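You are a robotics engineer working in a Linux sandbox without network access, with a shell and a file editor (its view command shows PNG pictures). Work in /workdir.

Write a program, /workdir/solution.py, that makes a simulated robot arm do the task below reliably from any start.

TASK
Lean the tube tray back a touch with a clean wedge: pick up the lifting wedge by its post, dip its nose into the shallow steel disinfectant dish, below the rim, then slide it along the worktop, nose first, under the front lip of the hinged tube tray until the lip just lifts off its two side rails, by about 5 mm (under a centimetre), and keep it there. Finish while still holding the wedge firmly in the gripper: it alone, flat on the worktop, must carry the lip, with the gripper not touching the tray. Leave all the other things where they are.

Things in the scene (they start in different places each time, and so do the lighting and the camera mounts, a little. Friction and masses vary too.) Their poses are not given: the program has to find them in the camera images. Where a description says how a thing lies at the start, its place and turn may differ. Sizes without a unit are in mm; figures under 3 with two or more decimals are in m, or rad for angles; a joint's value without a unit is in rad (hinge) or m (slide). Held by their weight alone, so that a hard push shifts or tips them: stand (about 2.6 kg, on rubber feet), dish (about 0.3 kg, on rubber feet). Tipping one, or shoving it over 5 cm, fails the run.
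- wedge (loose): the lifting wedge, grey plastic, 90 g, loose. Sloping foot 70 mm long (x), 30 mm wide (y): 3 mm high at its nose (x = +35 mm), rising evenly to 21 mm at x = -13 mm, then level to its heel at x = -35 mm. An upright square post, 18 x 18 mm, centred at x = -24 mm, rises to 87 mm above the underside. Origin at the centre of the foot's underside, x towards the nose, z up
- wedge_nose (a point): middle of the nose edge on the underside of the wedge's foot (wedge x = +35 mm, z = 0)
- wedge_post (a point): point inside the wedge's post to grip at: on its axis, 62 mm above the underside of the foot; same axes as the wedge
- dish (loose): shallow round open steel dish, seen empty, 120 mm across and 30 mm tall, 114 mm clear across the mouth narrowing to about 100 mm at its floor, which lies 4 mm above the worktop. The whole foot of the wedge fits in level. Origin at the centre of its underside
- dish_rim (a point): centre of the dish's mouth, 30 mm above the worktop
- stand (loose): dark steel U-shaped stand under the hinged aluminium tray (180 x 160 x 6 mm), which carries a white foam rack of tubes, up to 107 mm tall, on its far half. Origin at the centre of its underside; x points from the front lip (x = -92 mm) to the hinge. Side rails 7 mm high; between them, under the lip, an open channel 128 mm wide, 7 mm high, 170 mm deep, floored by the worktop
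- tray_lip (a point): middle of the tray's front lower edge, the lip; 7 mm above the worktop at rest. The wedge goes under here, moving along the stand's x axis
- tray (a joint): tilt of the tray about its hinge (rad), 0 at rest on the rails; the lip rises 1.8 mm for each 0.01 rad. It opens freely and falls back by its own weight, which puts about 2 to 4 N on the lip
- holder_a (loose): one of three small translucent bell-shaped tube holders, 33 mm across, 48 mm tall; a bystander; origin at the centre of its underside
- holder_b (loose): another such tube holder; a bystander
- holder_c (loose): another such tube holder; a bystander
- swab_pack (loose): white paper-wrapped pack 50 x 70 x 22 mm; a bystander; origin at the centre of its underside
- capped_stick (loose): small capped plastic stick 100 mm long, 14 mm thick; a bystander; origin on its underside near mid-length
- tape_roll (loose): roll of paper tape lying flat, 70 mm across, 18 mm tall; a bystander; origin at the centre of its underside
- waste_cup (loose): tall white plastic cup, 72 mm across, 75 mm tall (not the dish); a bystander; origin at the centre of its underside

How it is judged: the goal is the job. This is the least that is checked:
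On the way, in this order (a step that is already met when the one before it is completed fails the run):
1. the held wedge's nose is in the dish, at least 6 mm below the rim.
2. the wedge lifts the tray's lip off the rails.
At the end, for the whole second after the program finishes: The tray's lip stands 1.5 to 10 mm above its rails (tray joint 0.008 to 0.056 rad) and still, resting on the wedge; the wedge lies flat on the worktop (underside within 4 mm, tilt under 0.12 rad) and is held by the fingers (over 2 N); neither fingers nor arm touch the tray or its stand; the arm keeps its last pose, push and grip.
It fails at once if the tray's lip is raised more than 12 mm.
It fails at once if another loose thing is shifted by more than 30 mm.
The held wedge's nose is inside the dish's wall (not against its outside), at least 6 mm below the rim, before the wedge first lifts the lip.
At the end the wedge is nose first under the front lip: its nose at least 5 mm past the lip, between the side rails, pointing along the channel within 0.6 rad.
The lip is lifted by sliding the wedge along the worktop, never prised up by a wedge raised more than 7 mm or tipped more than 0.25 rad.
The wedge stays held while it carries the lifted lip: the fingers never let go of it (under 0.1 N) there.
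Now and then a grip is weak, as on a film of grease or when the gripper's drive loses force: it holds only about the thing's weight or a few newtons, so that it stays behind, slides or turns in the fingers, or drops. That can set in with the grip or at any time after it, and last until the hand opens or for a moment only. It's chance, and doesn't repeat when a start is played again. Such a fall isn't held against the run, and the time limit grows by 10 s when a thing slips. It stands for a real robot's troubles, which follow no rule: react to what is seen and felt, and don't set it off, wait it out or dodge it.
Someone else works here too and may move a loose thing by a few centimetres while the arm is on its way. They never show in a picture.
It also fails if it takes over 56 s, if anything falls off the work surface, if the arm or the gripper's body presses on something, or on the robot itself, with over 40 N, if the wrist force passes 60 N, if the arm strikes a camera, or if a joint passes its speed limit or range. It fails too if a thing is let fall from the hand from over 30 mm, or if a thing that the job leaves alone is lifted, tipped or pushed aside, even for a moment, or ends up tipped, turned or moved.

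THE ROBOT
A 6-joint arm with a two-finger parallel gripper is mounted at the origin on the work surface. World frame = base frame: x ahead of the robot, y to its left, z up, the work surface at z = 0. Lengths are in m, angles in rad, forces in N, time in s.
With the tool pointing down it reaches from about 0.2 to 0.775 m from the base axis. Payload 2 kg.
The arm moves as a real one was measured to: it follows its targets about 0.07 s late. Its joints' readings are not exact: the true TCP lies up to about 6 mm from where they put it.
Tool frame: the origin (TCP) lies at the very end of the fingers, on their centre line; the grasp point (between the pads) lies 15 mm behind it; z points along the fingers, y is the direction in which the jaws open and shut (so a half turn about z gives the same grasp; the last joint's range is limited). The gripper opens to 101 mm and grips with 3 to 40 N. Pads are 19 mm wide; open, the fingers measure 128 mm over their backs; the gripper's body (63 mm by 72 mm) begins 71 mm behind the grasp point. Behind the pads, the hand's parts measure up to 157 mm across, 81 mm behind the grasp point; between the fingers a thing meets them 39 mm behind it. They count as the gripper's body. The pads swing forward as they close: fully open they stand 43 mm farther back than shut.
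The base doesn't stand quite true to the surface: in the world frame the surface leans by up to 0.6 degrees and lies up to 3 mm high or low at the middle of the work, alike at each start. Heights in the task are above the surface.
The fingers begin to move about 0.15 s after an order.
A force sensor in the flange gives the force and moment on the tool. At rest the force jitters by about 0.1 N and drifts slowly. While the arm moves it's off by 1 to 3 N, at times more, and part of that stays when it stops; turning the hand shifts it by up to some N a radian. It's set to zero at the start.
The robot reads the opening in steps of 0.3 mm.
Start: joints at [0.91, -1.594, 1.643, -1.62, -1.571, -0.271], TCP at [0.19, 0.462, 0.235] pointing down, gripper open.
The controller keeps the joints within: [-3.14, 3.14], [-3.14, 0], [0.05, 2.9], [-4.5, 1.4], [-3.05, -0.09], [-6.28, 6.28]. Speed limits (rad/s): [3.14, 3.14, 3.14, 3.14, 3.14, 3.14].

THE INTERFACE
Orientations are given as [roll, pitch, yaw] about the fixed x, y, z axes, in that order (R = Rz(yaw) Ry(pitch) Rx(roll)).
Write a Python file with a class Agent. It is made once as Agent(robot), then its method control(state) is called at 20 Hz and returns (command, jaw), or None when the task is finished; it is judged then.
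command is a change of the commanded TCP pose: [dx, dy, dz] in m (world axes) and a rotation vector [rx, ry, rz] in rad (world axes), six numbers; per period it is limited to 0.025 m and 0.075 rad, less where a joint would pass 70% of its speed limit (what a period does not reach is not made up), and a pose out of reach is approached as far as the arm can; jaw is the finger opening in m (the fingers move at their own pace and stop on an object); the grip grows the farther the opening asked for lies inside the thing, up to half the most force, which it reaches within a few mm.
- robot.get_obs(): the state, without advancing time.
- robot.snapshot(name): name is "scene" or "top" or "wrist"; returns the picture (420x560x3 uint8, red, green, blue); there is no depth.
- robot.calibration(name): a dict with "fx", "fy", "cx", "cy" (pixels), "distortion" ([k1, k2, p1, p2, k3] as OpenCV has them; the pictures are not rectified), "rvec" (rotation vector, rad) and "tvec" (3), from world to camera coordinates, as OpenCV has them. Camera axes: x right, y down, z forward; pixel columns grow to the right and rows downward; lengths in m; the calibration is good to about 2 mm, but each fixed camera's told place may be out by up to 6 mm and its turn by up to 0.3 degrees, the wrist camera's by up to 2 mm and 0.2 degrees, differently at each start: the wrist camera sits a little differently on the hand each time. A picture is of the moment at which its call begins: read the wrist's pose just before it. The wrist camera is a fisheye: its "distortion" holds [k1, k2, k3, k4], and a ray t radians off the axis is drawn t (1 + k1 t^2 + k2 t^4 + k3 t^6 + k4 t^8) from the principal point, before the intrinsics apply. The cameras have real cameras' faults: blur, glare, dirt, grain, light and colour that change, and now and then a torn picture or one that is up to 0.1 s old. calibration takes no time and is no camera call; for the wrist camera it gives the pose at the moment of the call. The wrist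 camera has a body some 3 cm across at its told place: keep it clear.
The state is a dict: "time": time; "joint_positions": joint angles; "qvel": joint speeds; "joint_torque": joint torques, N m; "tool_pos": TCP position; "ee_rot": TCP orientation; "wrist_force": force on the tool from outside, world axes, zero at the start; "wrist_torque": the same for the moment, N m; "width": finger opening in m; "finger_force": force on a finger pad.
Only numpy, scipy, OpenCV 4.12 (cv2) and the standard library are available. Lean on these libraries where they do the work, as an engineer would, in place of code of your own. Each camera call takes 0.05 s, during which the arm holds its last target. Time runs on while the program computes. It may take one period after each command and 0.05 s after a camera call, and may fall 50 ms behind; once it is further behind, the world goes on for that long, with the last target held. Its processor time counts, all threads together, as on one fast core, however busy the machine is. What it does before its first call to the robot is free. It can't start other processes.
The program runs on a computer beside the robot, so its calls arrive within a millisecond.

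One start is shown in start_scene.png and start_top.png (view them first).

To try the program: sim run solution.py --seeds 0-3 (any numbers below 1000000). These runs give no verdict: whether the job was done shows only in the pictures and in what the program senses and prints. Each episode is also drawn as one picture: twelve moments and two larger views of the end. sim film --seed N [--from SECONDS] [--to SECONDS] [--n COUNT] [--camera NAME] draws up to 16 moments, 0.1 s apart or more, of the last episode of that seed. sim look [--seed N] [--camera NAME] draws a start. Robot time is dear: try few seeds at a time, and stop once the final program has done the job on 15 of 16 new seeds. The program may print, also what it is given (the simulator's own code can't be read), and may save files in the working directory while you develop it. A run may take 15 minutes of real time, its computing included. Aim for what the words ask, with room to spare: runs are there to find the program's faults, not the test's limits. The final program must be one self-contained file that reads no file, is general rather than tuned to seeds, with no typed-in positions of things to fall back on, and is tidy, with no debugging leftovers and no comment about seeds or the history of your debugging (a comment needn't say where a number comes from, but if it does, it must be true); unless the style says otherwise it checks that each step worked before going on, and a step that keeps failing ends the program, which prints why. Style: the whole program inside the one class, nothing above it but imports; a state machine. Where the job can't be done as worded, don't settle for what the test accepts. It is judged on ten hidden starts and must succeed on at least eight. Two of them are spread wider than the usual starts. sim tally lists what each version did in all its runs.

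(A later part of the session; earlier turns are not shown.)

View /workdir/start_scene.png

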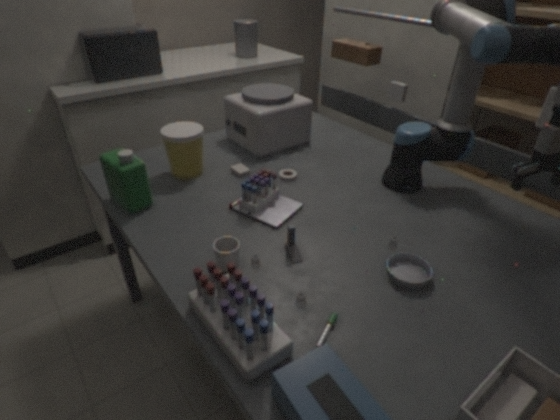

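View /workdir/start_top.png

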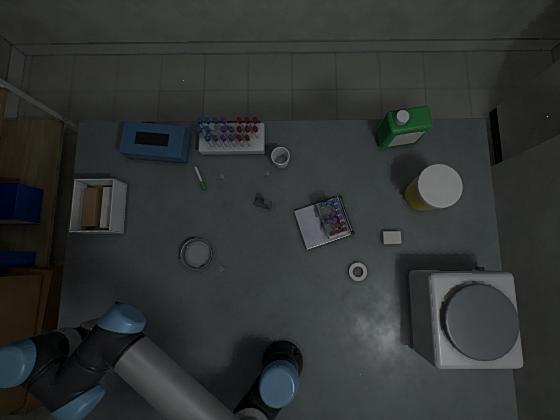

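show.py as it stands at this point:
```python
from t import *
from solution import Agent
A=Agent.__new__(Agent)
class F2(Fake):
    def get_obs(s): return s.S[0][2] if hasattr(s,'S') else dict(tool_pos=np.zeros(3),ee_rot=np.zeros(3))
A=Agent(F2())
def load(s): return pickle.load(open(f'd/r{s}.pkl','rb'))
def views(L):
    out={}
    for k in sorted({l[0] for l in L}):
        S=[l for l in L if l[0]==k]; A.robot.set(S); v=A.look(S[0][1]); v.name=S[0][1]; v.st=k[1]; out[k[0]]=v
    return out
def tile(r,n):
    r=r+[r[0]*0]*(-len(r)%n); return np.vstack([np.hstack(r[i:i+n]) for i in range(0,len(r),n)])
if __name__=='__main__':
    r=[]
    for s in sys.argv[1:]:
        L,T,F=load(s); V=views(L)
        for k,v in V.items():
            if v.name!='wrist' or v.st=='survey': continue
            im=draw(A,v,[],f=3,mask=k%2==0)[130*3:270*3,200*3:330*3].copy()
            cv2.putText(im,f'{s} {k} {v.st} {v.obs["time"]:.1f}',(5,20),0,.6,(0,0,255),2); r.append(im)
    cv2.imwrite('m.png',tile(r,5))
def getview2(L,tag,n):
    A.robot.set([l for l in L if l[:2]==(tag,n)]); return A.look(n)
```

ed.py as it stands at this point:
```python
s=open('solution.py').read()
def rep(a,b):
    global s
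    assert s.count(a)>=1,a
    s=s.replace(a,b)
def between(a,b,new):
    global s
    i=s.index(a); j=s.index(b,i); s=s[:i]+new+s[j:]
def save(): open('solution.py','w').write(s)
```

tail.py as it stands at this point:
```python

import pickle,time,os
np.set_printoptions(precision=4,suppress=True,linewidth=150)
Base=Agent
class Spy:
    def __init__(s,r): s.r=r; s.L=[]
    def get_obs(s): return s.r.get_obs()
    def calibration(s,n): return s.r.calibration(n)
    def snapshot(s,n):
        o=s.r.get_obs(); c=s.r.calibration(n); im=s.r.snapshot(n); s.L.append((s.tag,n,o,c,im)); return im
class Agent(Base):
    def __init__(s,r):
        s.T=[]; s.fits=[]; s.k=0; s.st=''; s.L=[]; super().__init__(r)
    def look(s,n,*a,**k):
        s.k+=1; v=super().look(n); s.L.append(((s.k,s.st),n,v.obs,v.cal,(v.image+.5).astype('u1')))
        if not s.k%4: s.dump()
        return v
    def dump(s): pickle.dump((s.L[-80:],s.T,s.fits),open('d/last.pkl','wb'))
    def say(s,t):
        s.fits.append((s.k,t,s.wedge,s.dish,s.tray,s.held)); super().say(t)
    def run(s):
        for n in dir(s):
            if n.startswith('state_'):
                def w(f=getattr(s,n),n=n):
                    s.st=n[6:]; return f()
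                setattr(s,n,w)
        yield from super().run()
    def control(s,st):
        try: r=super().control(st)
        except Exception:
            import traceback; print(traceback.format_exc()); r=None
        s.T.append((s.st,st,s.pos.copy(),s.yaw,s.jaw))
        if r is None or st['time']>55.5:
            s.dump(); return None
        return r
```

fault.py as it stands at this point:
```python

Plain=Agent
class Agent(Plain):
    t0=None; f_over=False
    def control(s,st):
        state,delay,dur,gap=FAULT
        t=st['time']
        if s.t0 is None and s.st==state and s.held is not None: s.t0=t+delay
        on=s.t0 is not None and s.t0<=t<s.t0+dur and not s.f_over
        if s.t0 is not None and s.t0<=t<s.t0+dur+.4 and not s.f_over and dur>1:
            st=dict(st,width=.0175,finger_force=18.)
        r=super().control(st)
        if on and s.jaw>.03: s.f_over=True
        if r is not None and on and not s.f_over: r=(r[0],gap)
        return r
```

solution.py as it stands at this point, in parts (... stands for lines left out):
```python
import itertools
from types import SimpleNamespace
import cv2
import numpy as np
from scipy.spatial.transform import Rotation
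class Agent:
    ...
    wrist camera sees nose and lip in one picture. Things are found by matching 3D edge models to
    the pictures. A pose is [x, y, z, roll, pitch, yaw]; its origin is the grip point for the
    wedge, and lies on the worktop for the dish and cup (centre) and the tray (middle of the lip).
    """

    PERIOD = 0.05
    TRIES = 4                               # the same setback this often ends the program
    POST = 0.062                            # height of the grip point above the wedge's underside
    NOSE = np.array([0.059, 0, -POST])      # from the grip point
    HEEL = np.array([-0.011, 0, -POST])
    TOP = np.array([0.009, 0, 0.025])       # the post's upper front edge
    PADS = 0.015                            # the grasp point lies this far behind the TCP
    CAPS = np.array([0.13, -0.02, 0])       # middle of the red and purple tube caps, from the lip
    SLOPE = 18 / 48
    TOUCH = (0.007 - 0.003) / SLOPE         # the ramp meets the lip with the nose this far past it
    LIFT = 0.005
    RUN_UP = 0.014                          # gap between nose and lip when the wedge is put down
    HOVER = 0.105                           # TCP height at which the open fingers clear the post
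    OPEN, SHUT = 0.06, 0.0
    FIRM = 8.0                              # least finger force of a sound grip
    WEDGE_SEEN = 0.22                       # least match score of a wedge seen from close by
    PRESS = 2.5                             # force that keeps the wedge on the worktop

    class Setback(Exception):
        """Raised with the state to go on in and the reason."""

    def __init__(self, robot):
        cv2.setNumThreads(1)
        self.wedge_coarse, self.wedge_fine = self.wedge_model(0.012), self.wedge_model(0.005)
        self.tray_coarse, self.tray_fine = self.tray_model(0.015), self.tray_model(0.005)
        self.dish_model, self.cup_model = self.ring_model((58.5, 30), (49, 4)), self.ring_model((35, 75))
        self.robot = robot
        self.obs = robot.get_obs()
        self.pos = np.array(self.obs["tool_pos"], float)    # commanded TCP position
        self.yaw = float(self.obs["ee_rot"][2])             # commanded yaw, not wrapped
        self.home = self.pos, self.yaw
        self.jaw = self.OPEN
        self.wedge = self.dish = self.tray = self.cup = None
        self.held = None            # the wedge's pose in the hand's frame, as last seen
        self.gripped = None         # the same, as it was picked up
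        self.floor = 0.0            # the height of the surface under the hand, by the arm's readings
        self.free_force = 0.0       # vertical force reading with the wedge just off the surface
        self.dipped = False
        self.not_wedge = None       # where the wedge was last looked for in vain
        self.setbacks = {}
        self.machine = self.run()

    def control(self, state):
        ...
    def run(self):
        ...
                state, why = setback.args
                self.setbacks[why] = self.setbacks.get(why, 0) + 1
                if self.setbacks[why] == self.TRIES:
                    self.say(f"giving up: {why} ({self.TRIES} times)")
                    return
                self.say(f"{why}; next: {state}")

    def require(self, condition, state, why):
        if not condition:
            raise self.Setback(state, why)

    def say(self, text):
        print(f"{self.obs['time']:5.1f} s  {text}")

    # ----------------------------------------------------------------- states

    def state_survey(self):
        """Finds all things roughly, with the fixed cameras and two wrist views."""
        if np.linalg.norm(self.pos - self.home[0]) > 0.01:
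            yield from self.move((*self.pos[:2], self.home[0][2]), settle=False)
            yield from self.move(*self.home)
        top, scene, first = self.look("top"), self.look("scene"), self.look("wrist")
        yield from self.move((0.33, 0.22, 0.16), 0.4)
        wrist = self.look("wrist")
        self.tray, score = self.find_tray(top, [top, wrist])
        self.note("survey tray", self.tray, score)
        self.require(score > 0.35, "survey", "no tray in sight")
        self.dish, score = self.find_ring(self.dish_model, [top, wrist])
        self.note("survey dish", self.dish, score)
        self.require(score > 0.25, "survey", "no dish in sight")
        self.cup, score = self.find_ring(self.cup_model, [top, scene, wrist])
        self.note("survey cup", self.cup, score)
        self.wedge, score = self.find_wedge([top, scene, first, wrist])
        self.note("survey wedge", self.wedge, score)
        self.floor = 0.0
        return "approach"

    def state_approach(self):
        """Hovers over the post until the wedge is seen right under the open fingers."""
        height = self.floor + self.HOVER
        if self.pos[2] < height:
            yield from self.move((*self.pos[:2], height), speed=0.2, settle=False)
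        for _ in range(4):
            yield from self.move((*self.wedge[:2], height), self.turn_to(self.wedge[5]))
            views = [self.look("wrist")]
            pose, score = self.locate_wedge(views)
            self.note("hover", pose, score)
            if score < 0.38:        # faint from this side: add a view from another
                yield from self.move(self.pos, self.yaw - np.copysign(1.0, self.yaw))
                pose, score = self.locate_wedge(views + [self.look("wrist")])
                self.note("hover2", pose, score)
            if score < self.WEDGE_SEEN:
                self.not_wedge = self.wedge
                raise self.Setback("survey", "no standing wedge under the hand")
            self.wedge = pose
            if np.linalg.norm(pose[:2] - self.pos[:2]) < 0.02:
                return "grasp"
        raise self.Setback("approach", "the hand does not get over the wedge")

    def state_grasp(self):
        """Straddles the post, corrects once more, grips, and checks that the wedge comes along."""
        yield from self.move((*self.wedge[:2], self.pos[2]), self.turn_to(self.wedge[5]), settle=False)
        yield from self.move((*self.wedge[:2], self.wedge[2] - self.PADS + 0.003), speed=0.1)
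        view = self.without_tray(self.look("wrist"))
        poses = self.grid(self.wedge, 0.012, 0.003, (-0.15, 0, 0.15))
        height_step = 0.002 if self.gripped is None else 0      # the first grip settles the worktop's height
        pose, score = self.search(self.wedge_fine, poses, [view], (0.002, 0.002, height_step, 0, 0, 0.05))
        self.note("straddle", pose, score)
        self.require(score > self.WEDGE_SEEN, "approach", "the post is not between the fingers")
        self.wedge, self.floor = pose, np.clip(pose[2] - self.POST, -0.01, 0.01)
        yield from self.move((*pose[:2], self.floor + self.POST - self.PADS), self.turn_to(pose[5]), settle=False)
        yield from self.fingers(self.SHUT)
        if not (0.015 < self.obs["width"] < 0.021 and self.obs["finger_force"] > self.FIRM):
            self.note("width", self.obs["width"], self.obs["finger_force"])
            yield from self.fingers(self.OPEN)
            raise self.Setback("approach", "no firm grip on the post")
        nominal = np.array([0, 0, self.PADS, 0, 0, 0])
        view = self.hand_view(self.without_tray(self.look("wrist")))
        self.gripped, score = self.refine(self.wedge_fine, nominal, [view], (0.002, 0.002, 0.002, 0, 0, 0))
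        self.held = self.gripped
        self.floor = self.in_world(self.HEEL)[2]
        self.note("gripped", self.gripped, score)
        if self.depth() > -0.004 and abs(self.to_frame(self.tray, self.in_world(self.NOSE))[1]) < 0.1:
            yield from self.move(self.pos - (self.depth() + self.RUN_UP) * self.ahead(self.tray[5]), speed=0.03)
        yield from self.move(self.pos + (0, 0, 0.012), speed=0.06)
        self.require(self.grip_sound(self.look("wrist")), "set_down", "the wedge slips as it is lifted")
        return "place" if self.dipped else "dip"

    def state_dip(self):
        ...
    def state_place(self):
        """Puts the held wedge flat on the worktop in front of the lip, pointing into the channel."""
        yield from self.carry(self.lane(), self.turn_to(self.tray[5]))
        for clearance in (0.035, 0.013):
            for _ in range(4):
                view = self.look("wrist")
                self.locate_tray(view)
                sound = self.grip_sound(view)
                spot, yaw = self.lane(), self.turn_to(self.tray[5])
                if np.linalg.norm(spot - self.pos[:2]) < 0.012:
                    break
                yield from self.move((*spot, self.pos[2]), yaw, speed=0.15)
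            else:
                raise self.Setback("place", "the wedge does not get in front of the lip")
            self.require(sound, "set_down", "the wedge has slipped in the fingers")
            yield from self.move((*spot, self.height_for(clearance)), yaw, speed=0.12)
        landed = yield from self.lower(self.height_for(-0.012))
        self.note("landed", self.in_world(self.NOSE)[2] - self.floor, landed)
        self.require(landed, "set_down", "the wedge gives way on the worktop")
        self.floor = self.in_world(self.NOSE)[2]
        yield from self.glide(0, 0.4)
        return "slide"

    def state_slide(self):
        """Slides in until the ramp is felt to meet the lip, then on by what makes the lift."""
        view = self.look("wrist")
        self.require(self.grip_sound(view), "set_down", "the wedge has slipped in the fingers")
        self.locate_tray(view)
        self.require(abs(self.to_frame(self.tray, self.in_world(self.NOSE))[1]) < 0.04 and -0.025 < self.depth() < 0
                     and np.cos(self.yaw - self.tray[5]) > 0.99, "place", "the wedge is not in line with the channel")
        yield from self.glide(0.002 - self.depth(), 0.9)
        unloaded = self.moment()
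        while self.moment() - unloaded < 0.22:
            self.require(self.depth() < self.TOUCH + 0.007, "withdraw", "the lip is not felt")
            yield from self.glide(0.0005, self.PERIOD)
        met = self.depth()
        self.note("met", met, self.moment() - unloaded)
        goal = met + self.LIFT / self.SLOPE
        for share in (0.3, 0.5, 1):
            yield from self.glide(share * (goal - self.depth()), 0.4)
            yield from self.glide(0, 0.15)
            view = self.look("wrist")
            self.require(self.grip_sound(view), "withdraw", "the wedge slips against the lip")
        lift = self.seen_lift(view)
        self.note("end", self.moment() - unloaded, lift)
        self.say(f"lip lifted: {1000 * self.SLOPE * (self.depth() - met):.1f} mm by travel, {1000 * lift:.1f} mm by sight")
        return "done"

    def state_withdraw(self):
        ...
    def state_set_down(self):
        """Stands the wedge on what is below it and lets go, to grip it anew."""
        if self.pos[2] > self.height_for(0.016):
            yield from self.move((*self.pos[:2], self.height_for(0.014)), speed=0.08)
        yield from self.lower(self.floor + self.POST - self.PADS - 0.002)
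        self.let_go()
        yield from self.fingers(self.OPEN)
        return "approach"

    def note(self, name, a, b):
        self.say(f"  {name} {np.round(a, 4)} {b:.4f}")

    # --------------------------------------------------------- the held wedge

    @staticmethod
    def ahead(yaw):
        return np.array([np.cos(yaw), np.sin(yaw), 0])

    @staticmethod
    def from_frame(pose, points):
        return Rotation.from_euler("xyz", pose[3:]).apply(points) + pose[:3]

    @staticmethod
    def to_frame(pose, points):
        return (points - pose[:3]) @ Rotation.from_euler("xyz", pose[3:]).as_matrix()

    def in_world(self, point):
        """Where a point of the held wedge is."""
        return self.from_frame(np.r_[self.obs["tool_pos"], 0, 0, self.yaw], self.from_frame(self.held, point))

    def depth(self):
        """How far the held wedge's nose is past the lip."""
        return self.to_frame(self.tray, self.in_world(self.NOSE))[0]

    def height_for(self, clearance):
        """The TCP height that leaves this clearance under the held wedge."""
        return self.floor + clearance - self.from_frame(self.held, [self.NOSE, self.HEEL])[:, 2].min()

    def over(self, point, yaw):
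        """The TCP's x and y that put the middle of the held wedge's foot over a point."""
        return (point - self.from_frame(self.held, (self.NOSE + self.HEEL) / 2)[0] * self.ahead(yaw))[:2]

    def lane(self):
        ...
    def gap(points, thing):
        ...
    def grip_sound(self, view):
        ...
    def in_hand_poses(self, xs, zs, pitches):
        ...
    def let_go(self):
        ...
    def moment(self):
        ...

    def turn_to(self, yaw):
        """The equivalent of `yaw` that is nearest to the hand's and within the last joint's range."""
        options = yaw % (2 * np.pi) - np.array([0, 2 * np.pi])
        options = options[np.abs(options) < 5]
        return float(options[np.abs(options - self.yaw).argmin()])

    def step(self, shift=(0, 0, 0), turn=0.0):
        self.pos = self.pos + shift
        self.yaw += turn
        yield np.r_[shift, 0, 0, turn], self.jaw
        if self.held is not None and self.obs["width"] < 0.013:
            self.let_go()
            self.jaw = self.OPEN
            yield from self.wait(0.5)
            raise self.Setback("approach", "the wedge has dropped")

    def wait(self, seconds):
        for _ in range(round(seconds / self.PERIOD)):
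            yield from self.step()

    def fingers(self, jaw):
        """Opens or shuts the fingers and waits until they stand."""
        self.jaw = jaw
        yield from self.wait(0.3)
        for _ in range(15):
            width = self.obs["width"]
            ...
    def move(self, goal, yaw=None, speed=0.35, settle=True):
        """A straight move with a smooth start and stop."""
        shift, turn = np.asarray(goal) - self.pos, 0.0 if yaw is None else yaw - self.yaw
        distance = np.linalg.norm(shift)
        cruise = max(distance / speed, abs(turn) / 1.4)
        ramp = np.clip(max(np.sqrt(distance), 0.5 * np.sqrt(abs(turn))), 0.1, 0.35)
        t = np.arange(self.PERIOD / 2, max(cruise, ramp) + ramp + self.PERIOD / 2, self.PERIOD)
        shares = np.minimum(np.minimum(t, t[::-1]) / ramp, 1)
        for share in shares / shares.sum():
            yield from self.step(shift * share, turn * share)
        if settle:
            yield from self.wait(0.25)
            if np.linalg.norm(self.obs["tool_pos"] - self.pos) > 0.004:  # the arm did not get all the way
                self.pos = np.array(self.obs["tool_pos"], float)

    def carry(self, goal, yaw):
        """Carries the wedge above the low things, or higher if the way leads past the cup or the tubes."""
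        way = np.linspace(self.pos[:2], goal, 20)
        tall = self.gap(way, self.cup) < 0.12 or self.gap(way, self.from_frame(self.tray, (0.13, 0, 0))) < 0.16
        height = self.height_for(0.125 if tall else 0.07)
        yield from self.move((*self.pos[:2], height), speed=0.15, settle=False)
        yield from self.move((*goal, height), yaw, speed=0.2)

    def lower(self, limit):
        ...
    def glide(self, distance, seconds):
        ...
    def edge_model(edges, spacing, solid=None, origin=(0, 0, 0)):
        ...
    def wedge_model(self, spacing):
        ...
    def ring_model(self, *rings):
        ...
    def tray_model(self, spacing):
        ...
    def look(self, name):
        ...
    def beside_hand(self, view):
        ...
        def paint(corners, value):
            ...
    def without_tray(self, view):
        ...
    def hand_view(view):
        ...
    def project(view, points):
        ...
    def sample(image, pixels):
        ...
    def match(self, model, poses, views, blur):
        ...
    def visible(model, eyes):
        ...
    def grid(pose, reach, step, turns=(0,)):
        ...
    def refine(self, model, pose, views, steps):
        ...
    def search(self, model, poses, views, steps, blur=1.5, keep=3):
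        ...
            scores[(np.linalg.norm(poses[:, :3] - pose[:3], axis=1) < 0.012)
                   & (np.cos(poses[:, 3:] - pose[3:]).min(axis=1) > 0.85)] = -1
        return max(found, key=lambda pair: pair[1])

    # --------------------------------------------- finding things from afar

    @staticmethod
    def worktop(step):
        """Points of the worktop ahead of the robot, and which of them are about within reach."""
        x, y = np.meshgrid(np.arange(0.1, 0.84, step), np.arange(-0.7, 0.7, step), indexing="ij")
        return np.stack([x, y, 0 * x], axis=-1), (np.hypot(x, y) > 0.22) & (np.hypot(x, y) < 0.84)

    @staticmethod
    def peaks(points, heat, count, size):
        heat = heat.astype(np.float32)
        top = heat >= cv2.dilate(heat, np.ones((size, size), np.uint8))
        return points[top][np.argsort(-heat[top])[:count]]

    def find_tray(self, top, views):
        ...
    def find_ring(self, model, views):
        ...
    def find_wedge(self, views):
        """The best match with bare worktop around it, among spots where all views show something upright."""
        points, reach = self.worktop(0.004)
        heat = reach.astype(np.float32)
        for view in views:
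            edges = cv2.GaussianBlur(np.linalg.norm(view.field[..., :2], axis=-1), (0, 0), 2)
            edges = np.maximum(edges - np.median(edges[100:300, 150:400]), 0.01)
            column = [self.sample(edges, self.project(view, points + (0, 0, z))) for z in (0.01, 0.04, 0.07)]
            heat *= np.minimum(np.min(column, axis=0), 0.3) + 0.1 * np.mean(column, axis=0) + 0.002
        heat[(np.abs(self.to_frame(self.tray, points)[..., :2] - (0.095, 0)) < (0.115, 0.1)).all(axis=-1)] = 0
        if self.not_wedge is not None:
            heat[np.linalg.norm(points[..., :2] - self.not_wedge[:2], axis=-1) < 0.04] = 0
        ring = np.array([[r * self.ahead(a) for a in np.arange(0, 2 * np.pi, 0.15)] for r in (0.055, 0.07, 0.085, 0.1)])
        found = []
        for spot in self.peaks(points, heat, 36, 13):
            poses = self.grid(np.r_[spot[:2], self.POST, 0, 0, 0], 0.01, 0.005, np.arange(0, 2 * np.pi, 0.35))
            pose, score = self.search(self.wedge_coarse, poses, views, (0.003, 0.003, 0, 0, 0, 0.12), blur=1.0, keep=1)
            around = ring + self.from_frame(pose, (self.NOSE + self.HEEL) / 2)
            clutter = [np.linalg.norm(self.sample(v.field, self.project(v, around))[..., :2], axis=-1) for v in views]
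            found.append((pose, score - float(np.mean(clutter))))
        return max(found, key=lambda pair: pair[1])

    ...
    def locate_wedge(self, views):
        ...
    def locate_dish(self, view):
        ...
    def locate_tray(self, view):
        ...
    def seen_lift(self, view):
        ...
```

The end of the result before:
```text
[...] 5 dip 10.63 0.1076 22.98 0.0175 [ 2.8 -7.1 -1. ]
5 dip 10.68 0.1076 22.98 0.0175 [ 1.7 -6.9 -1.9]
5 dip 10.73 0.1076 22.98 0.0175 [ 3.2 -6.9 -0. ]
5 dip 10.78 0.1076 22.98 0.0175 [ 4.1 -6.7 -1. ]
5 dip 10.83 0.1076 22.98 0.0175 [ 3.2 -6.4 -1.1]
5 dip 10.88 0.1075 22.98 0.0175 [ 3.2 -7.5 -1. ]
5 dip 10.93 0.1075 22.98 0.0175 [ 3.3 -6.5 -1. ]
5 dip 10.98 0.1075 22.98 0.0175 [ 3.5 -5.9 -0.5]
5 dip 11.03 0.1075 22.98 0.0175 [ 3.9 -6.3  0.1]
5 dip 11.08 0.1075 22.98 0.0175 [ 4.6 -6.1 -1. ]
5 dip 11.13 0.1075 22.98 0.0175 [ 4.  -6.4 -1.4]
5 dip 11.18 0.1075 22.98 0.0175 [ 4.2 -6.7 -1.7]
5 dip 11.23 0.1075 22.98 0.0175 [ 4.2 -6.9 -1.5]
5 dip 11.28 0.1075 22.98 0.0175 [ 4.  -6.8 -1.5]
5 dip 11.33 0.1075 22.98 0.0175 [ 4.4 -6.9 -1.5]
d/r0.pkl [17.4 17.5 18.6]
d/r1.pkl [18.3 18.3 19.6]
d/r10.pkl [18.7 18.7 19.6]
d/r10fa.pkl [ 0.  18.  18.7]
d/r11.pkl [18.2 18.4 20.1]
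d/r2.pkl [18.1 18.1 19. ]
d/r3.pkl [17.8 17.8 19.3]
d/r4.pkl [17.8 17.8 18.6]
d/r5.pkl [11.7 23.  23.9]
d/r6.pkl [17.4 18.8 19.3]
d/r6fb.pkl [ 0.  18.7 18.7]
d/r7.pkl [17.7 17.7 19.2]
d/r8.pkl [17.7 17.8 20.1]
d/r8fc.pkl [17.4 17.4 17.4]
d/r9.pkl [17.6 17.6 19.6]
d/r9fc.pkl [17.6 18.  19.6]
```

```bash
cd /workdir; python3 - <<'E'
from show import *
r=[]
for s in [2,3,4,5,6,7,8,9,10,11]:
    L,T,F=load(s); V=views([l for l in L if l[0][0] in(1,4) or l[0][1]=='slide']); v=V[4]
    pts,reach=A.worktop(.005)
    e=cv2.GaussianBlur(np.linalg.norm(v.field[...,:2],axis=-1),(0,0),1.5); e-=np.median(e[100:300,150:400])
    m=A.sample(e,A.project(v,pts)); b=cv2.dilate(m,cv2.getStructuringElement(cv2.MORPH_ELLIPSE,(21,21)))
    r.append(np.hstack([np.clip(m*600,0,255),(b>.17)*255.])[::-1,::-1])
    A.tray=F[-1][4]; S=[x for x in V.values() if x.st=='slide']
    print(s,[round(A.seen_lift(x)*1000,1) for x in S])
cv2.imwrite('m.png',tile(r,3).astype('u1'))
E
```

View /workdir/m.png

```text
2 [np.float64(0.8), np.float64(1.8), np.float64(4.0), np.float64(6.3)]
3 [np.float64(-0.5), np.float64(0.8), np.float64(2.5), np.float64(5.0)]
4 [np.float64(0.3), np.float64(1.3), np.float64(3.5), np.float64(5.5)]
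5 [np.float64(0.0), np.float64(3.8), np.float64(6.0), np.float64(8.3)]
6 [np.float64(0.0), np.float64(0.8), np.float64(2.8), np.float64(4.8)]
7 [np.float64(0.0), np.float64(1.3), np.float64(3.3), np.float64(4.8)]
8 [np.float64(0.0), np.float64(1.8), np.float64(3.5), np.float64(5.3)]
9 [np.float64(0.0), np.float64(2.5), np.float64(4.3), np.float64(6.0)]
10 [np.float64(0.0), np.float64(1.5), np.float64(3.5), np.float64(5.3)]
11 [np.float64(-0.2), np.float64(3.3), np.float64(4.5), np.float64(6.8)]
```

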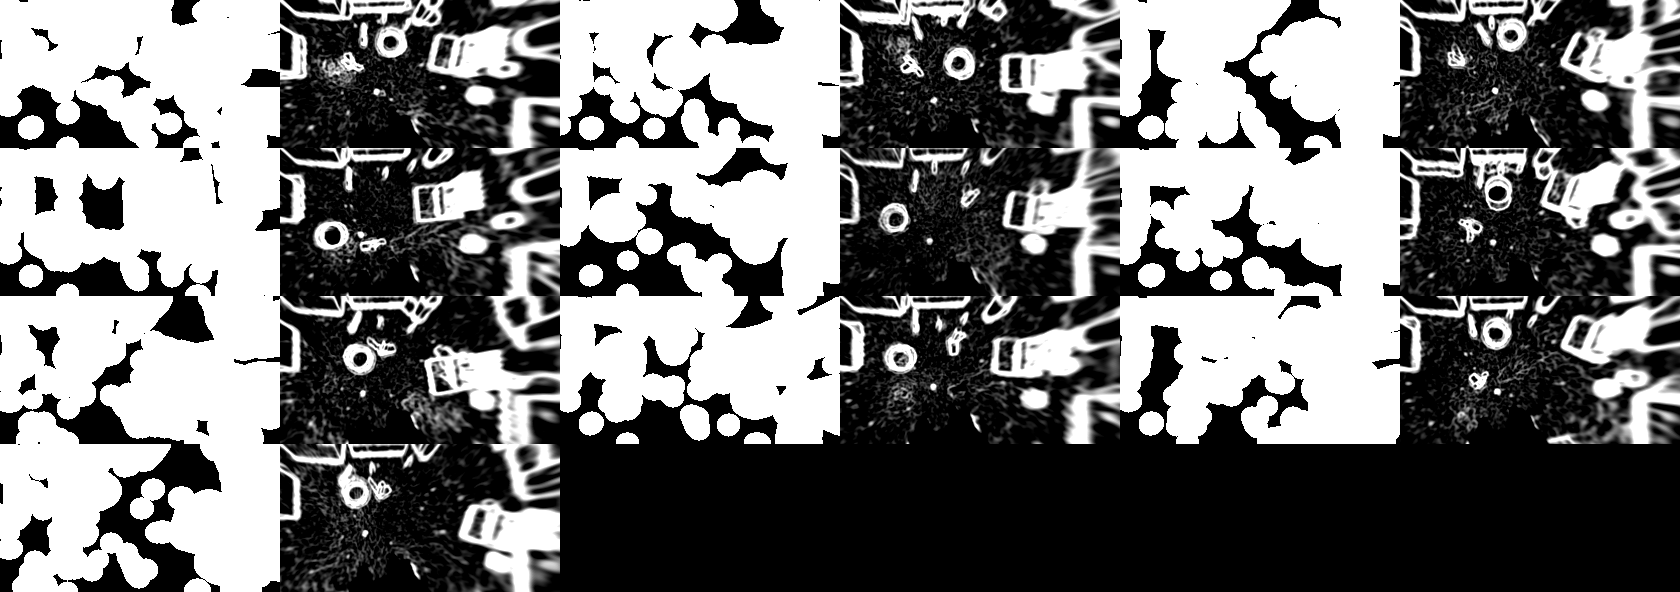

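```bash
cd /workdir; python3 - <<'E'
from ed import *
import ed,re
ed.s=re.sub(r"^ *self\.note\(.*\n","",ed.s,flags=re.M)
between("    def note(","    # ------------------------------------------------------"+"--- the held wedge","")
between("    FIRM = 8.0","    WEDGE_SEEN","    FIRM = 12.5                             # least finger force of a sound grip\n")
rep('''
    class Setback''','''    ON_WEAK_GRIP = {"grasp": "set_down", "dip": "set_down", "place": "set_down", "slide": "withdraw"}

    class Setback''')
rep('''        self.dipped = False
''','''        self.clutter = None         # how strongly something shows around each point of the worktop
        self.weak_periods = 0
        self.dipped = False
''')
between("        self.machine = self.run()","    def require",'''        self.state = "survey"
        self.machine = self.run()

    def control(self, state):
        self.obs = state
        return next(self.machine, None)

    def run(self):
        while self.state != "done":
            try:
                self.state = yield from getattr(self, "state_" + self.state)()
            except self.Setback as setback:
                self.state, why = setback.args
                self.setbacks[why] = self.setbacks.get(why, 0) + 1
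                if self.setbacks[why] == self.TRIES:
                    self.say(f"giving up: {why} ({self.TRIES} times)")
                    return
                self.say(f"{why}; next: {self.state}")

''')
between('        self.cup, score =','        return "approach"','''        self.cup, _ = self.find_ring(self.cup_model, [top, scene, wrist])
        self.wedge, score = self.find_wedge([top, scene, first, wrist])
        self.not_wedge = None
        self.require(score > -0.03, "survey", "no standing wedge in sight")
        self.clutter = self.clutter_map(wrist)
''')
rep('''        self.require(self.grip_sound(self.look("wrist")), "set_down", "the wedge slips as it is lifted")
''','''        self.require(self.grip_sound(self.look("wrist")), "set_down", "the wedge slips as it is lifted")
        self.say("wedge picked up")
''')
rep('''        self.require(landed, "set_down", "the wedge gives way on the worktop")
''','''        self.require(landed, "set_down", "the wedge gives way on the worktop")
        self.require(self.clearance() < 0.01, "place", "the wedge stops above the worktop")
''')
between("        self.require(abs(self.to_frame(self.tray, self.in_world(self.NOSE))[1]) < 0.04","        yield from self.glide(0.002",'''        depth, side, _ = self.nose_on_tray()
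        self.require(-0.025 < depth < 0 and abs(side) < 0.04 and np.cos(self.yaw - self.tray[5]) > 0.99,
                     "place", "the wedge is not in line with the channel")
''')
rep("self.glide(0.002 - self.depth(), 0.9)","self.glide(0.002 - depth, 0.9)")
rep('''        if self.depth() > -0.004 and abs(self.to_frame(self.tray, self.in_world(self.NOSE))[1]) < 0.1:
            yield from self.move(self.pos - (self.depth() + self.RUN_UP) * self.ahead(self.tray[5]), speed=0.03)
''','''        depth, side, _ = self.nose_on_tray()
        if -0.004 < depth < 0.05 and abs(side) < 0.1:       # lifting here would prise the lip up
            yield from self.move(self.pos - (depth + self.RUN_UP) * self.ahead(self.tray[5]), speed=0.03)
''')
between("        lift = self.seen_lift(view)","    # ------------------------------------------------------"+"--- the held wedge",'''        seen = self.seen_lift(view)
        self.require(0.0025 < seen < 0.011, "withdraw", "the lip is not seen at the right height")
        self.say(f"done: lip lifted {1000 * self.SLOPE * (self.depth() - met):.1f} mm by the slide's length, "
                 f"{1000 * seen:.1f} mm by sight; grip {self.obs['finger_force']:.0f} N")
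        return "done"

    def state_withdraw(self):
        """Pulls the wedge out from under the lip, never so far that the pads leave the post."""
        self.grip_sound(self.look("wrist"))
        while self.depth() > 0.004:
            yield from self.glide(-0.004, 0.2)
            yield from self.glide(0, 0.15)
            self.grip_sound(self.look("wrist"))
            if self.held[0] > 0.005:        # it stays behind: it may be let go only if the lip is down
                yield from self.glide(self.held[0], 0.4)
                yield from self.glide(0, 0.15)
                self.grip_sound(self.look("wrist"))
                self.require(self.depth() < self.TOUCH + 0.003, "withdraw", "the wedge sticks under the lip")
                break
        return "set_down"

    def state_set_down(self):
        """Stands the wedge on a clear spot and lets go, to grip it anew."""
        if self.clearance() > 0.016:
            yield from self.wait(0.1)
            self.grip_sound(self.look("wrist"))
            spot = self.clear_spot() if self.clearance() > 0.05 else self.pos[:2]
            yield from self.move((*spot, self.pos[2]), speed=0.12, settle=False)
            yield from self.move((*spot, min(self.pos[2], self.height_for(0.014))), speed=0.1)
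        yield from self.lower(self.floor + self.POST - self.PADS - 0.002)
        self.let_go()
        yield from self.fingers(self.OPEN)
        return "approach"

''')
between("    def depth(self):","    def height_for",'''    def nose_on_tray(self):
        return self.to_frame(self.tray, self.in_world(self.NOSE))

    def depth(self):
        """How far the held wedge's nose is past the lip."""
        return self.nose_on_tray()[0]

    def clearance(self):
        """The height of the held wedge above the worktop."""
        return self.obs["tool_pos"][2] - self.height_for(0)

''')
rep('''    @staticmethod
    def gap(''','''    def clear_spot(self):
        """The TCP's x and y for setting the wedge down: in the dish if centred over it, else on bare worktop."""
        if np.linalg.norm(self.over(self.dish[:3], self.yaw) - self.pos[:2]) < 0.008:
            return self.pos[:2]
        points, strength = self.clutter
        way = np.linalg.norm(points[:, :2] - self.in_world(self.SOLE)[:2], axis=1)
        in_dish = np.linalg.norm(points[:, :2] - self.dish[:2], axis=1) < 0.11
        return self.over(points[np.argmin(way + np.maximum(strength - 0.24, 0) + in_dish)], self.yaw)

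    @staticmethod
    def gap(''')
rep("    TOP = np","    SOLE = (NOSE + HEEL) / 2\n    TOP = np")
rep("(self.NOSE + self.HEEL) / 2","self.SOLE")
between("    def step(","    def wait(",'''    def step(self, shift=(0, 0, 0), turn=0.0):
        """One period's command, and the watch over the grip."""
        self.pos = self.pos + shift
        self.yaw += turn
        yield np.r_[shift, 0, 0, turn], self.jaw
        weak = self.held is not None and self.obs["finger_force"] < self.FIRM
        self.weak_periods = self.weak_periods + 1 if weak else 0
        if weak and self.obs["width"] < 0.013:
            self.let_go()
            yield from self.fingers(self.OPEN)
            raise self.Setback("approach", "the wedge has dropped")
        if self.weak_periods >= 2 and self.state in self.ON_WEAK_GRIP:
            raise self.Setback(self.ON_WEAK_GRIP[self.state], "the grip has gone weak")

''')
between("            if np.linalg.norm(self.obs[\"tool_pos\"] - self.pos) > 0.004","    def carry",'''            behind = np.angle(np.exp(1j * (self.yaw - self.obs["ee_rot"][2])))
            if np.linalg.norm(self.obs["tool_pos"] - self.pos) > 0.004 or abs(behind) > 0.03:   # cut short by a limit
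                self.pos, self.yaw = np.array(self.obs["tool_pos"], float), self.yaw - behind

''')
rep("0.125 if tall else 0.07","0.125 if tall else 0.063")
rep('''    def worktop(step):
        """Points of the worktop ahead of the robot, and which of them are about within reach."""
        x, y = np.meshgrid(np.arange(0.1, 0.84, step), np.arange(-0.7, 0.7, step), indexing="ij")
        return np.stack([x, y, 0 * x], axis=-1), (np.hypot(x, y) > 0.22) & (np.hypot(x, y) < 0.84)
''','''    def worktop(step, reach=0.85):
        """Points of the worktop ahead of the robot, and which of them lie within `reach` of its base."""
        x, y = np.meshgrid(np.arange(0.1, reach, step), np.arange(-0.7, 0.7, step), indexing="ij")
        return np.stack([x, y, 0 * x], axis=-1), (np.hypot(x, y) > 0.22) & (np.hypot(x, y) < reach)

    @staticmethod
    def edge_strength(view, blur):
        """How much stronger the edges around each pixel are than those of the bare worktop."""
        strength = cv2.GaussianBlur(np.linalg.norm(view.field[..., :2], axis=-1), (0, 0), blur)
        return strength - np.median(strength[100:300, 150:400])

    def clutter_map(self, view):
        """Points of the worktop, and the strongest edges that a foot standing on each would come near."""
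        points, reach = self.worktop(0.005, self.REACH - 0.03)
        strength = self.sample(self.edge_strength(view, 1.5), self.project(view, points))
        strength[np.linalg.norm(points - self.from_frame(self.wedge, self.SOLE), axis=-1) < 0.045] = 0
        strength = cv2.dilate(strength, cv2.getStructuringElement(cv2.MORPH_ELLIPSE, (23, 23)))
        return points[reach], strength[reach]
''')
rep('''            edges = cv2.GaussianBlur(np.linalg.norm(view.field[..., :2], axis=-1), (0, 0), 2)
            edges = np.maximum(edges - np.median(edges[100:300, 150:400]), 0.01)
''','''            edges = np.maximum(self.edge_strength(view, 2), 0.01)
''')
rep("points, reach = self.worktop(0.004)","points, reach = self.worktop(0.004, self.REACH)")
rep("    POST = 0.062 ","    REACH = 0.775\n    POST = 0.062 ")
rep("        return points[top][np.argsort(-heat[top])[:count]]","        return points[top][np.argsort(-heat[top])[:count]]")
rep("self.floor = 0.0            # the height of the surface under the hand, by the arm's readings","self.floor = 0.0            # the worktop's height by the arm's readings, where the wedge last stood")
save()
t=open('tail.py').read()
t=t.replace("    def run(s):",'''    def note(s,t): s.fits.append((s.k,t,s.wedge,s.dish,s.tray,s.held)); print(f"{s.obs['time']:5.1f}   {t}")
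    def grip_sound(s,v):
        r=super().grip_sound(v)
        if not r: s.note(f"held {s.held-s.gripped} ff {s.obs['finger_force']:.1f}")
        return r
    def locate_wedge(s,v):
        r=super().locate_wedge(v); s.note(f"hover {r[0]} {r[1]:.2f}"); return r
    def find_wedge(s,v):
        r=super().find_wedge(v); s.note(f"survey {r[0]} {r[1]:.3f} dish {s.dish[:2]} tray {s.tray[[0,1,5]]}"); return r
    def clear_spot(s):
        r=super().clear_spot(); s.note(f"spot {r} from {s.pos}"); return r
    def run(s):''')
open('tail.py','w').write(t)
f=open('fault.py').read().replace("dur>1:","dur>1:").replace("finger_force=18.","finger_force=9.")
open('fault.py','w').write(f)
E
awk 'length>120{print FILENAME": "FNR}' solution.py; sed -n 1,260p solution.py
```

```text
solution.py: 330
solution.py: 332
solution.py: 334
solution.py: 431
solution.py: 703
import itertools
from types import SimpleNamespace

import cv2
import numpy as np
from scipy.spatial.transform import Rotation


class Agent:
    """Picks up the wedge, dips it in the dish and slides it under the tray's lip.

    A state machine: survey > approach > grasp > dip > place > slide, with withdraw and set_down
    to renew a grip that slips. Each state is a generator that yields one command per period and
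    returns the next state's name, or raises a Setback that names the state to recover in.

    The tool points down and holds the wedge with its nose along the tool's x axis, where the
    wrist camera sees nose and lip in one picture. Things are found by matching 3D edge models to
    the pictures. A pose is [x, y, z, roll, pitch, yaw]; its origin is the grip point for the
    wedge, and lies on the worktop for the dish and cup (centre) and the tray (middle of the lip).
    """

    PERIOD = 0.05
    TRIES = 4                               # the same setback this often ends the program
    REACH = 0.775
    POST = 0.062                            # height of the grip point above the wedge's underside
    NOSE = np.array([0.059, 0, -POST])      # from the grip point
    HEEL = np.array([-0.011, 0, -POST])
    SOLE = (NOSE + HEEL) / 2
    TOP = np.array([0.009, 0, 0.025])       # the post's upper front edge
    PADS = 0.015                            # the grasp point lies this far behind the TCP
    CAPS = np.array([0.13, -0.02, 0])       # middle of the red and purple tube caps, from the lip
    SLOPE = 18 / 48
    TOUCH = (0.007 - 0.003) / SLOPE         # the ramp meets the lip with the nose this far past it
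    LIFT = 0.005
    RUN_UP = 0.014                          # gap between nose and lip when the wedge is put down
    HOVER = 0.105                           # TCP height at which the open fingers clear the post
    OPEN, SHUT = 0.06, 0.0
    FIRM = 12.5                             # least finger force of a sound grip
    WEDGE_SEEN = 0.22                       # least match score of a wedge seen from close by
    PRESS = 2.5                             # force that keeps the wedge on the worktop
    ON_WEAK_GRIP = {"grasp": "set_down", "dip": "set_down", "place": "set_down", "slide": "withdraw"}

    class Setback(Exception):
        """Raised with the state to go on in and the reason."""

    def __init__(self, robot):
        cv2.setNumThreads(1)
        self.wedge_coarse, self.wedge_fine = self.wedge_model(0.012), self.wedge_model(0.005)
        self.tray_coarse, self.tray_fine = self.tray_model(0.015), self.tray_model(0.005)
        self.dish_model, self.cup_model = self.ring_model((58.5, 30), (49, 4)), self.ring_model((35, 75))
        self.robot = robot
        self.obs = robot.get_obs()
        self.pos = np.array(self.obs["tool_pos"], float)    # commanded TCP position
        self.yaw = float(self.obs["ee_rot"][2])             # commanded yaw, not wrapped
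        self.home = self.pos, self.yaw
        self.jaw = self.OPEN
        self.wedge = self.dish = self.tray = self.cup = None
        self.held = None            # the wedge's pose in the hand's frame, as last seen
        self.gripped = None         # the same, as it was picked up
        self.floor = 0.0            # the worktop's height by the arm's readings, where the wedge last stood
        self.free_force = 0.0       # vertical force reading with the wedge just off the surface
        self.clutter = None         # how strongly something shows around each point of the worktop
        self.weak_periods = 0
        self.dipped = False
        self.not_wedge = None       # where the wedge was last looked for in vain
        self.setbacks = {}
        self.state = "survey"
        self.machine = self.run()

    def control(self, state):
        self.obs = state
        return next(self.machine, None)

    def run(self):
        while self.state != "done":
            try:
                self.state = yield from getattr(self, "state_" + self.state)()
            except self.Setback as setback:
                self.state, why = setback.args
                self.setbacks[why] = self.setbacks.get(why, 0) + 1
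                if self.setbacks[why] == self.TRIES:
                    self.say(f"giving up: {why} ({self.TRIES} times)")
                    return
                self.say(f"{why}; next: {self.state}")

    def require(self, condition, state, why):
        if not condition:
            raise self.Setback(state, why)

    def say(self, text):
        print(f"{self.obs['time']:5.1f} s  {text}")

    # ----------------------------------------------------------------- states

    def state_survey(self):
        """Finds all things roughly, with the fixed cameras and two wrist views."""
        if np.linalg.norm(self.pos - self.home[0]) > 0.01:
            yield from self.move((*self.pos[:2], self.home[0][2]), settle=False)
            yield from self.move(*self.home)
        top, scene, first = self.look("top"), self.look("scene"), self.look("wrist")
        yield from self.move((0.33, 0.22, 0.16), 0.4)
        wrist = self.look("wrist")
        self.tray, score = self.find_tray(top, [top, wrist])
        self.require(score > 0.35, "survey", "no tray in sight")
        self.dish, score = self.find_ring(self.dish_model, [top, wrist])
        self.require(score > 0.25, "survey", "no dish in sight")
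        self.cup, _ = self.find_ring(self.cup_model, [top, scene, wrist])
        self.wedge, score = self.find_wedge([top, scene, first, wrist])
        self.not_wedge = None
        self.require(score > -0.03, "survey", "no standing wedge in sight")
        self.clutter = self.clutter_map(wrist)
        return "approach"

    def state_approach(self):
        """Hovers over the post until the wedge is seen right under the open fingers."""
        height = self.floor + self.HOVER
        if self.pos[2] < height:
            yield from self.move((*self.pos[:2], height), speed=0.2, settle=False)
        for _ in range(4):
            yield from self.move((*self.wedge[:2], height), self.turn_to(self.wedge[5]))
            views = [self.look("wrist")]
            pose, score = self.locate_wedge(views)
            if score < 0.38:        # faint from this side: add a view from another
                yield from self.move(self.pos, self.yaw - np.copysign(1.0, self.yaw))
                pose, score = self.locate_wedge(views + [self.look("wrist")])
            if score < self.WEDGE_SEEN:
                self.not_wedge = self.wedge
                raise self.Setback("survey", "no standing wedge under the hand")
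            self.wedge = pose
            if np.linalg.norm(pose[:2] - self.pos[:2]) < 0.02:
                return "grasp"
        raise self.Setback("approach", "the hand does not get over the wedge")

    def state_grasp(self):
        """Straddles the post, corrects once more, grips, and checks that the wedge comes along."""
        yield from self.move((*self.wedge[:2], self.pos[2]), self.turn_to(self.wedge[5]), settle=False)
        yield from self.move((*self.wedge[:2], self.wedge[2] - self.PADS + 0.003), speed=0.1)
        view = self.without_tray(self.look("wrist"))
        poses = self.grid(self.wedge, 0.012, 0.003, (-0.15, 0, 0.15))
        height_step = 0.002 if self.gripped is None else 0      # the first grip settles the worktop's height
        pose, score = self.search(self.wedge_fine, poses, [view], (0.002, 0.002, height_step, 0, 0, 0.05))
        self.require(score > self.WEDGE_SEEN, "approach", "the post is not between the fingers")
        self.wedge, self.floor = pose, np.clip(pose[2] - self.POST, -0.01, 0.01)
        yield from self.move((*pose[:2], self.floor + self.POST - self.PADS), self.turn_to(pose[5]), settle=False)
        yield from self.fingers(self.SHUT)
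        if not (0.015 < self.obs["width"] < 0.021 and self.obs["finger_force"] > self.FIRM):
            yield from self.fingers(self.OPEN)
            raise self.Setback("approach", "no firm grip on the post")
        nominal = np.array([0, 0, self.PADS, 0, 0, 0])
        view = self.hand_view(self.without_tray(self.look("wrist")))
        self.gripped, score = self.refine(self.wedge_fine, nominal, [view], (0.002, 0.002, 0.002, 0, 0, 0))
        self.held = self.gripped
        self.floor = self.in_world(self.HEEL)[2]
        depth, side, _ = self.nose_on_tray()
        if -0.004 < depth < 0.05 and abs(side) < 0.1:       # lifting here would prise the lip up
            yield from self.move(self.pos - (depth + self.RUN_UP) * self.ahead(self.tray[5]), speed=0.03)
        yield from self.move(self.pos + (0, 0, 0.012), speed=0.06)
        self.require(self.grip_sound(self.look("wrist")), "set_down", "the wedge slips as it is lifted")
        self.say("wedge picked up")
        return "place" if self.dipped else "dip"

    def state_dip(self):
        """Lowers the foot, level and centred, to well below the dish's rim."""
        yaw = self.turn_to(self.tray[5])
        yield from self.carry(self.over(self.dish[:3], yaw), yaw)
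        for clearance in (0.045, 0.02):
            for _ in range(4):
                view = self.look("wrist")
                self.grip_sound(view)
                self.locate_dish(view)
                spot = self.over(self.dish[:3], yaw)
                if np.linalg.norm(spot - self.pos[:2]) < 0.006:
                    break
                yield from self.move((*spot, self.pos[2]), speed=0.15)
            else:
                raise self.Setback("dip", "the wedge does not get over the dish")
            yield from self.move((*spot, self.height_for(clearance)), speed=0.1)
        yield from self.lower(self.height_for(0.012))
        view = self.look("wrist")
        sound = self.grip_sound(view)
        self.locate_dish(view)
        nose = self.in_world(self.NOSE) - self.dish[:3]
        self.require(np.hypot(*nose[:2]) < 0.05 and nose[2] < 0.02, "dip", "the nose is not down in the dish")
        self.dipped = True
        self.say(f"dipped, nose {1000 * (0.03 - nose[2]):.0f} mm below the rim")
        self.require(sound, "set_down", "the wedge has slipped in the fingers")
        return "place"

    def state_place(self):
        """Puts the held wedge flat on the worktop in front of the lip, pointing into the channel."""
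        yield from self.carry(self.lane(), self.turn_to(self.tray[5]))
        for clearance in (0.035, 0.013):
            for _ in range(4):
                view = self.look("wrist")
                self.locate_tray(view)
                sound = self.grip_sound(view)
                spot, yaw = self.lane(), self.turn_to(self.tray[5])
                if np.linalg.norm(spot - self.pos[:2]) < 0.012:
                    break
                yield from self.move((*spot, self.pos[2]), yaw, speed=0.15)
            else:
                raise self.Setback("place", "the wedge does not get in front of the lip")
            self.require(sound, "set_down", "the wedge has slipped in the fingers")
            yield from self.move((*spot, self.height_for(clearance)), yaw, speed=0.12)
        landed = yield from self.lower(self.height_for(-0.012))
        self.require(landed, "set_down", "the wedge gives way on the worktop")
        self.require(self.clearance() < 0.01, "place", "the wedge stops above the worktop")
        self.floor = self.in_world(self.NOSE)[2]
        yield from self.glide(0, 0.4)
        return "slide"

    def state_slide(self):
        """Slides in until the ramp is felt to meet the lip, then on by what makes the lift."""
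        view = self.look("wrist")
        self.require(self.grip_sound(view), "set_down", "the wedge has slipped in the fingers")
        self.locate_tray(view)
        depth, side, _ = self.nose_on_tray()
        self.require(-0.025 < depth < 0 and abs(side) < 0.04 and np.cos(self.yaw - self.tray[5]) > 0.99,
                     "place", "the wedge is not in line with the channel")
        yield from self.glide(0.002 - depth, 0.9)
        unloaded = self.moment()
        while self.moment() - unloaded < 0.22:
            self.require(self.depth() < self.TOUCH + 0.007, "withdraw", "the lip is not felt")
            yield from self.glide(0.0005, self.PERIOD)
        met = self.depth()
        goal = met + self.LIFT / self.SLOPE
        for share in (0.3, 0.5, 1):
            yield from self.glide(share * (goal - self.depth()), 0.4)
            yield from self.glide(0, 0.15)
            view = self.look("wrist")
            self.require(self.grip_sound(view), "withdraw", "the wedge slips against the lip")
        seen = self.seen_lift(view)
        self.require(0.0025 < seen < 0.011, "withdraw", "the lip is not seen at the right height")
        self.say(f"done: lip lifted {1000 * self.SLOPE * (self.depth() - met):.1f} mm by the slide's length, "
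                 f"{1000 * seen:.1f} mm by sight; grip {self.obs['finger_force']:.0f} N")
        return "done"

    def state_withdraw(self):
        """Pulls the wedge out from under the lip, never so far that the pads leave the post."""
        self.grip_sound(self.look("wrist"))
        while self.depth() > 0.004:
            yield from self.glide(-0.004, 0.2)
            yield from self.glide(0, 0.15)
            self.grip_sound(self.look("wrist"))
            if self.held[0] > 0.005:        # it stays behind: it may be let go only if the lip is down
                yield from self.glide(self.held[0], 0.4)
                yield from self.glide(0, 0.15)
                self.grip_sound(self.look("wrist"))
                self.require(self.depth() < self.TOUCH + 0.003, "withdraw", "the wedge sticks under the lip")
                break
        return "set_down"

    def state_set_down(self):
        """Stands the wedge on a clear spot and lets go, to grip it anew."""
        if self.clearance() > 0.016:
            yield from self.wait(0.1)
            self.grip_sound(self.look("wrist"))
            spot = self.clear_spot() if self.clearance() > 0.05 else self.pos[:2]
            yield from self.move((*spot, self.pos[2]), speed=0.12, settle=False)
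            yield from self.move((*spot, min(self.pos[2], self.height_for(0.014))), speed=0.1)
```

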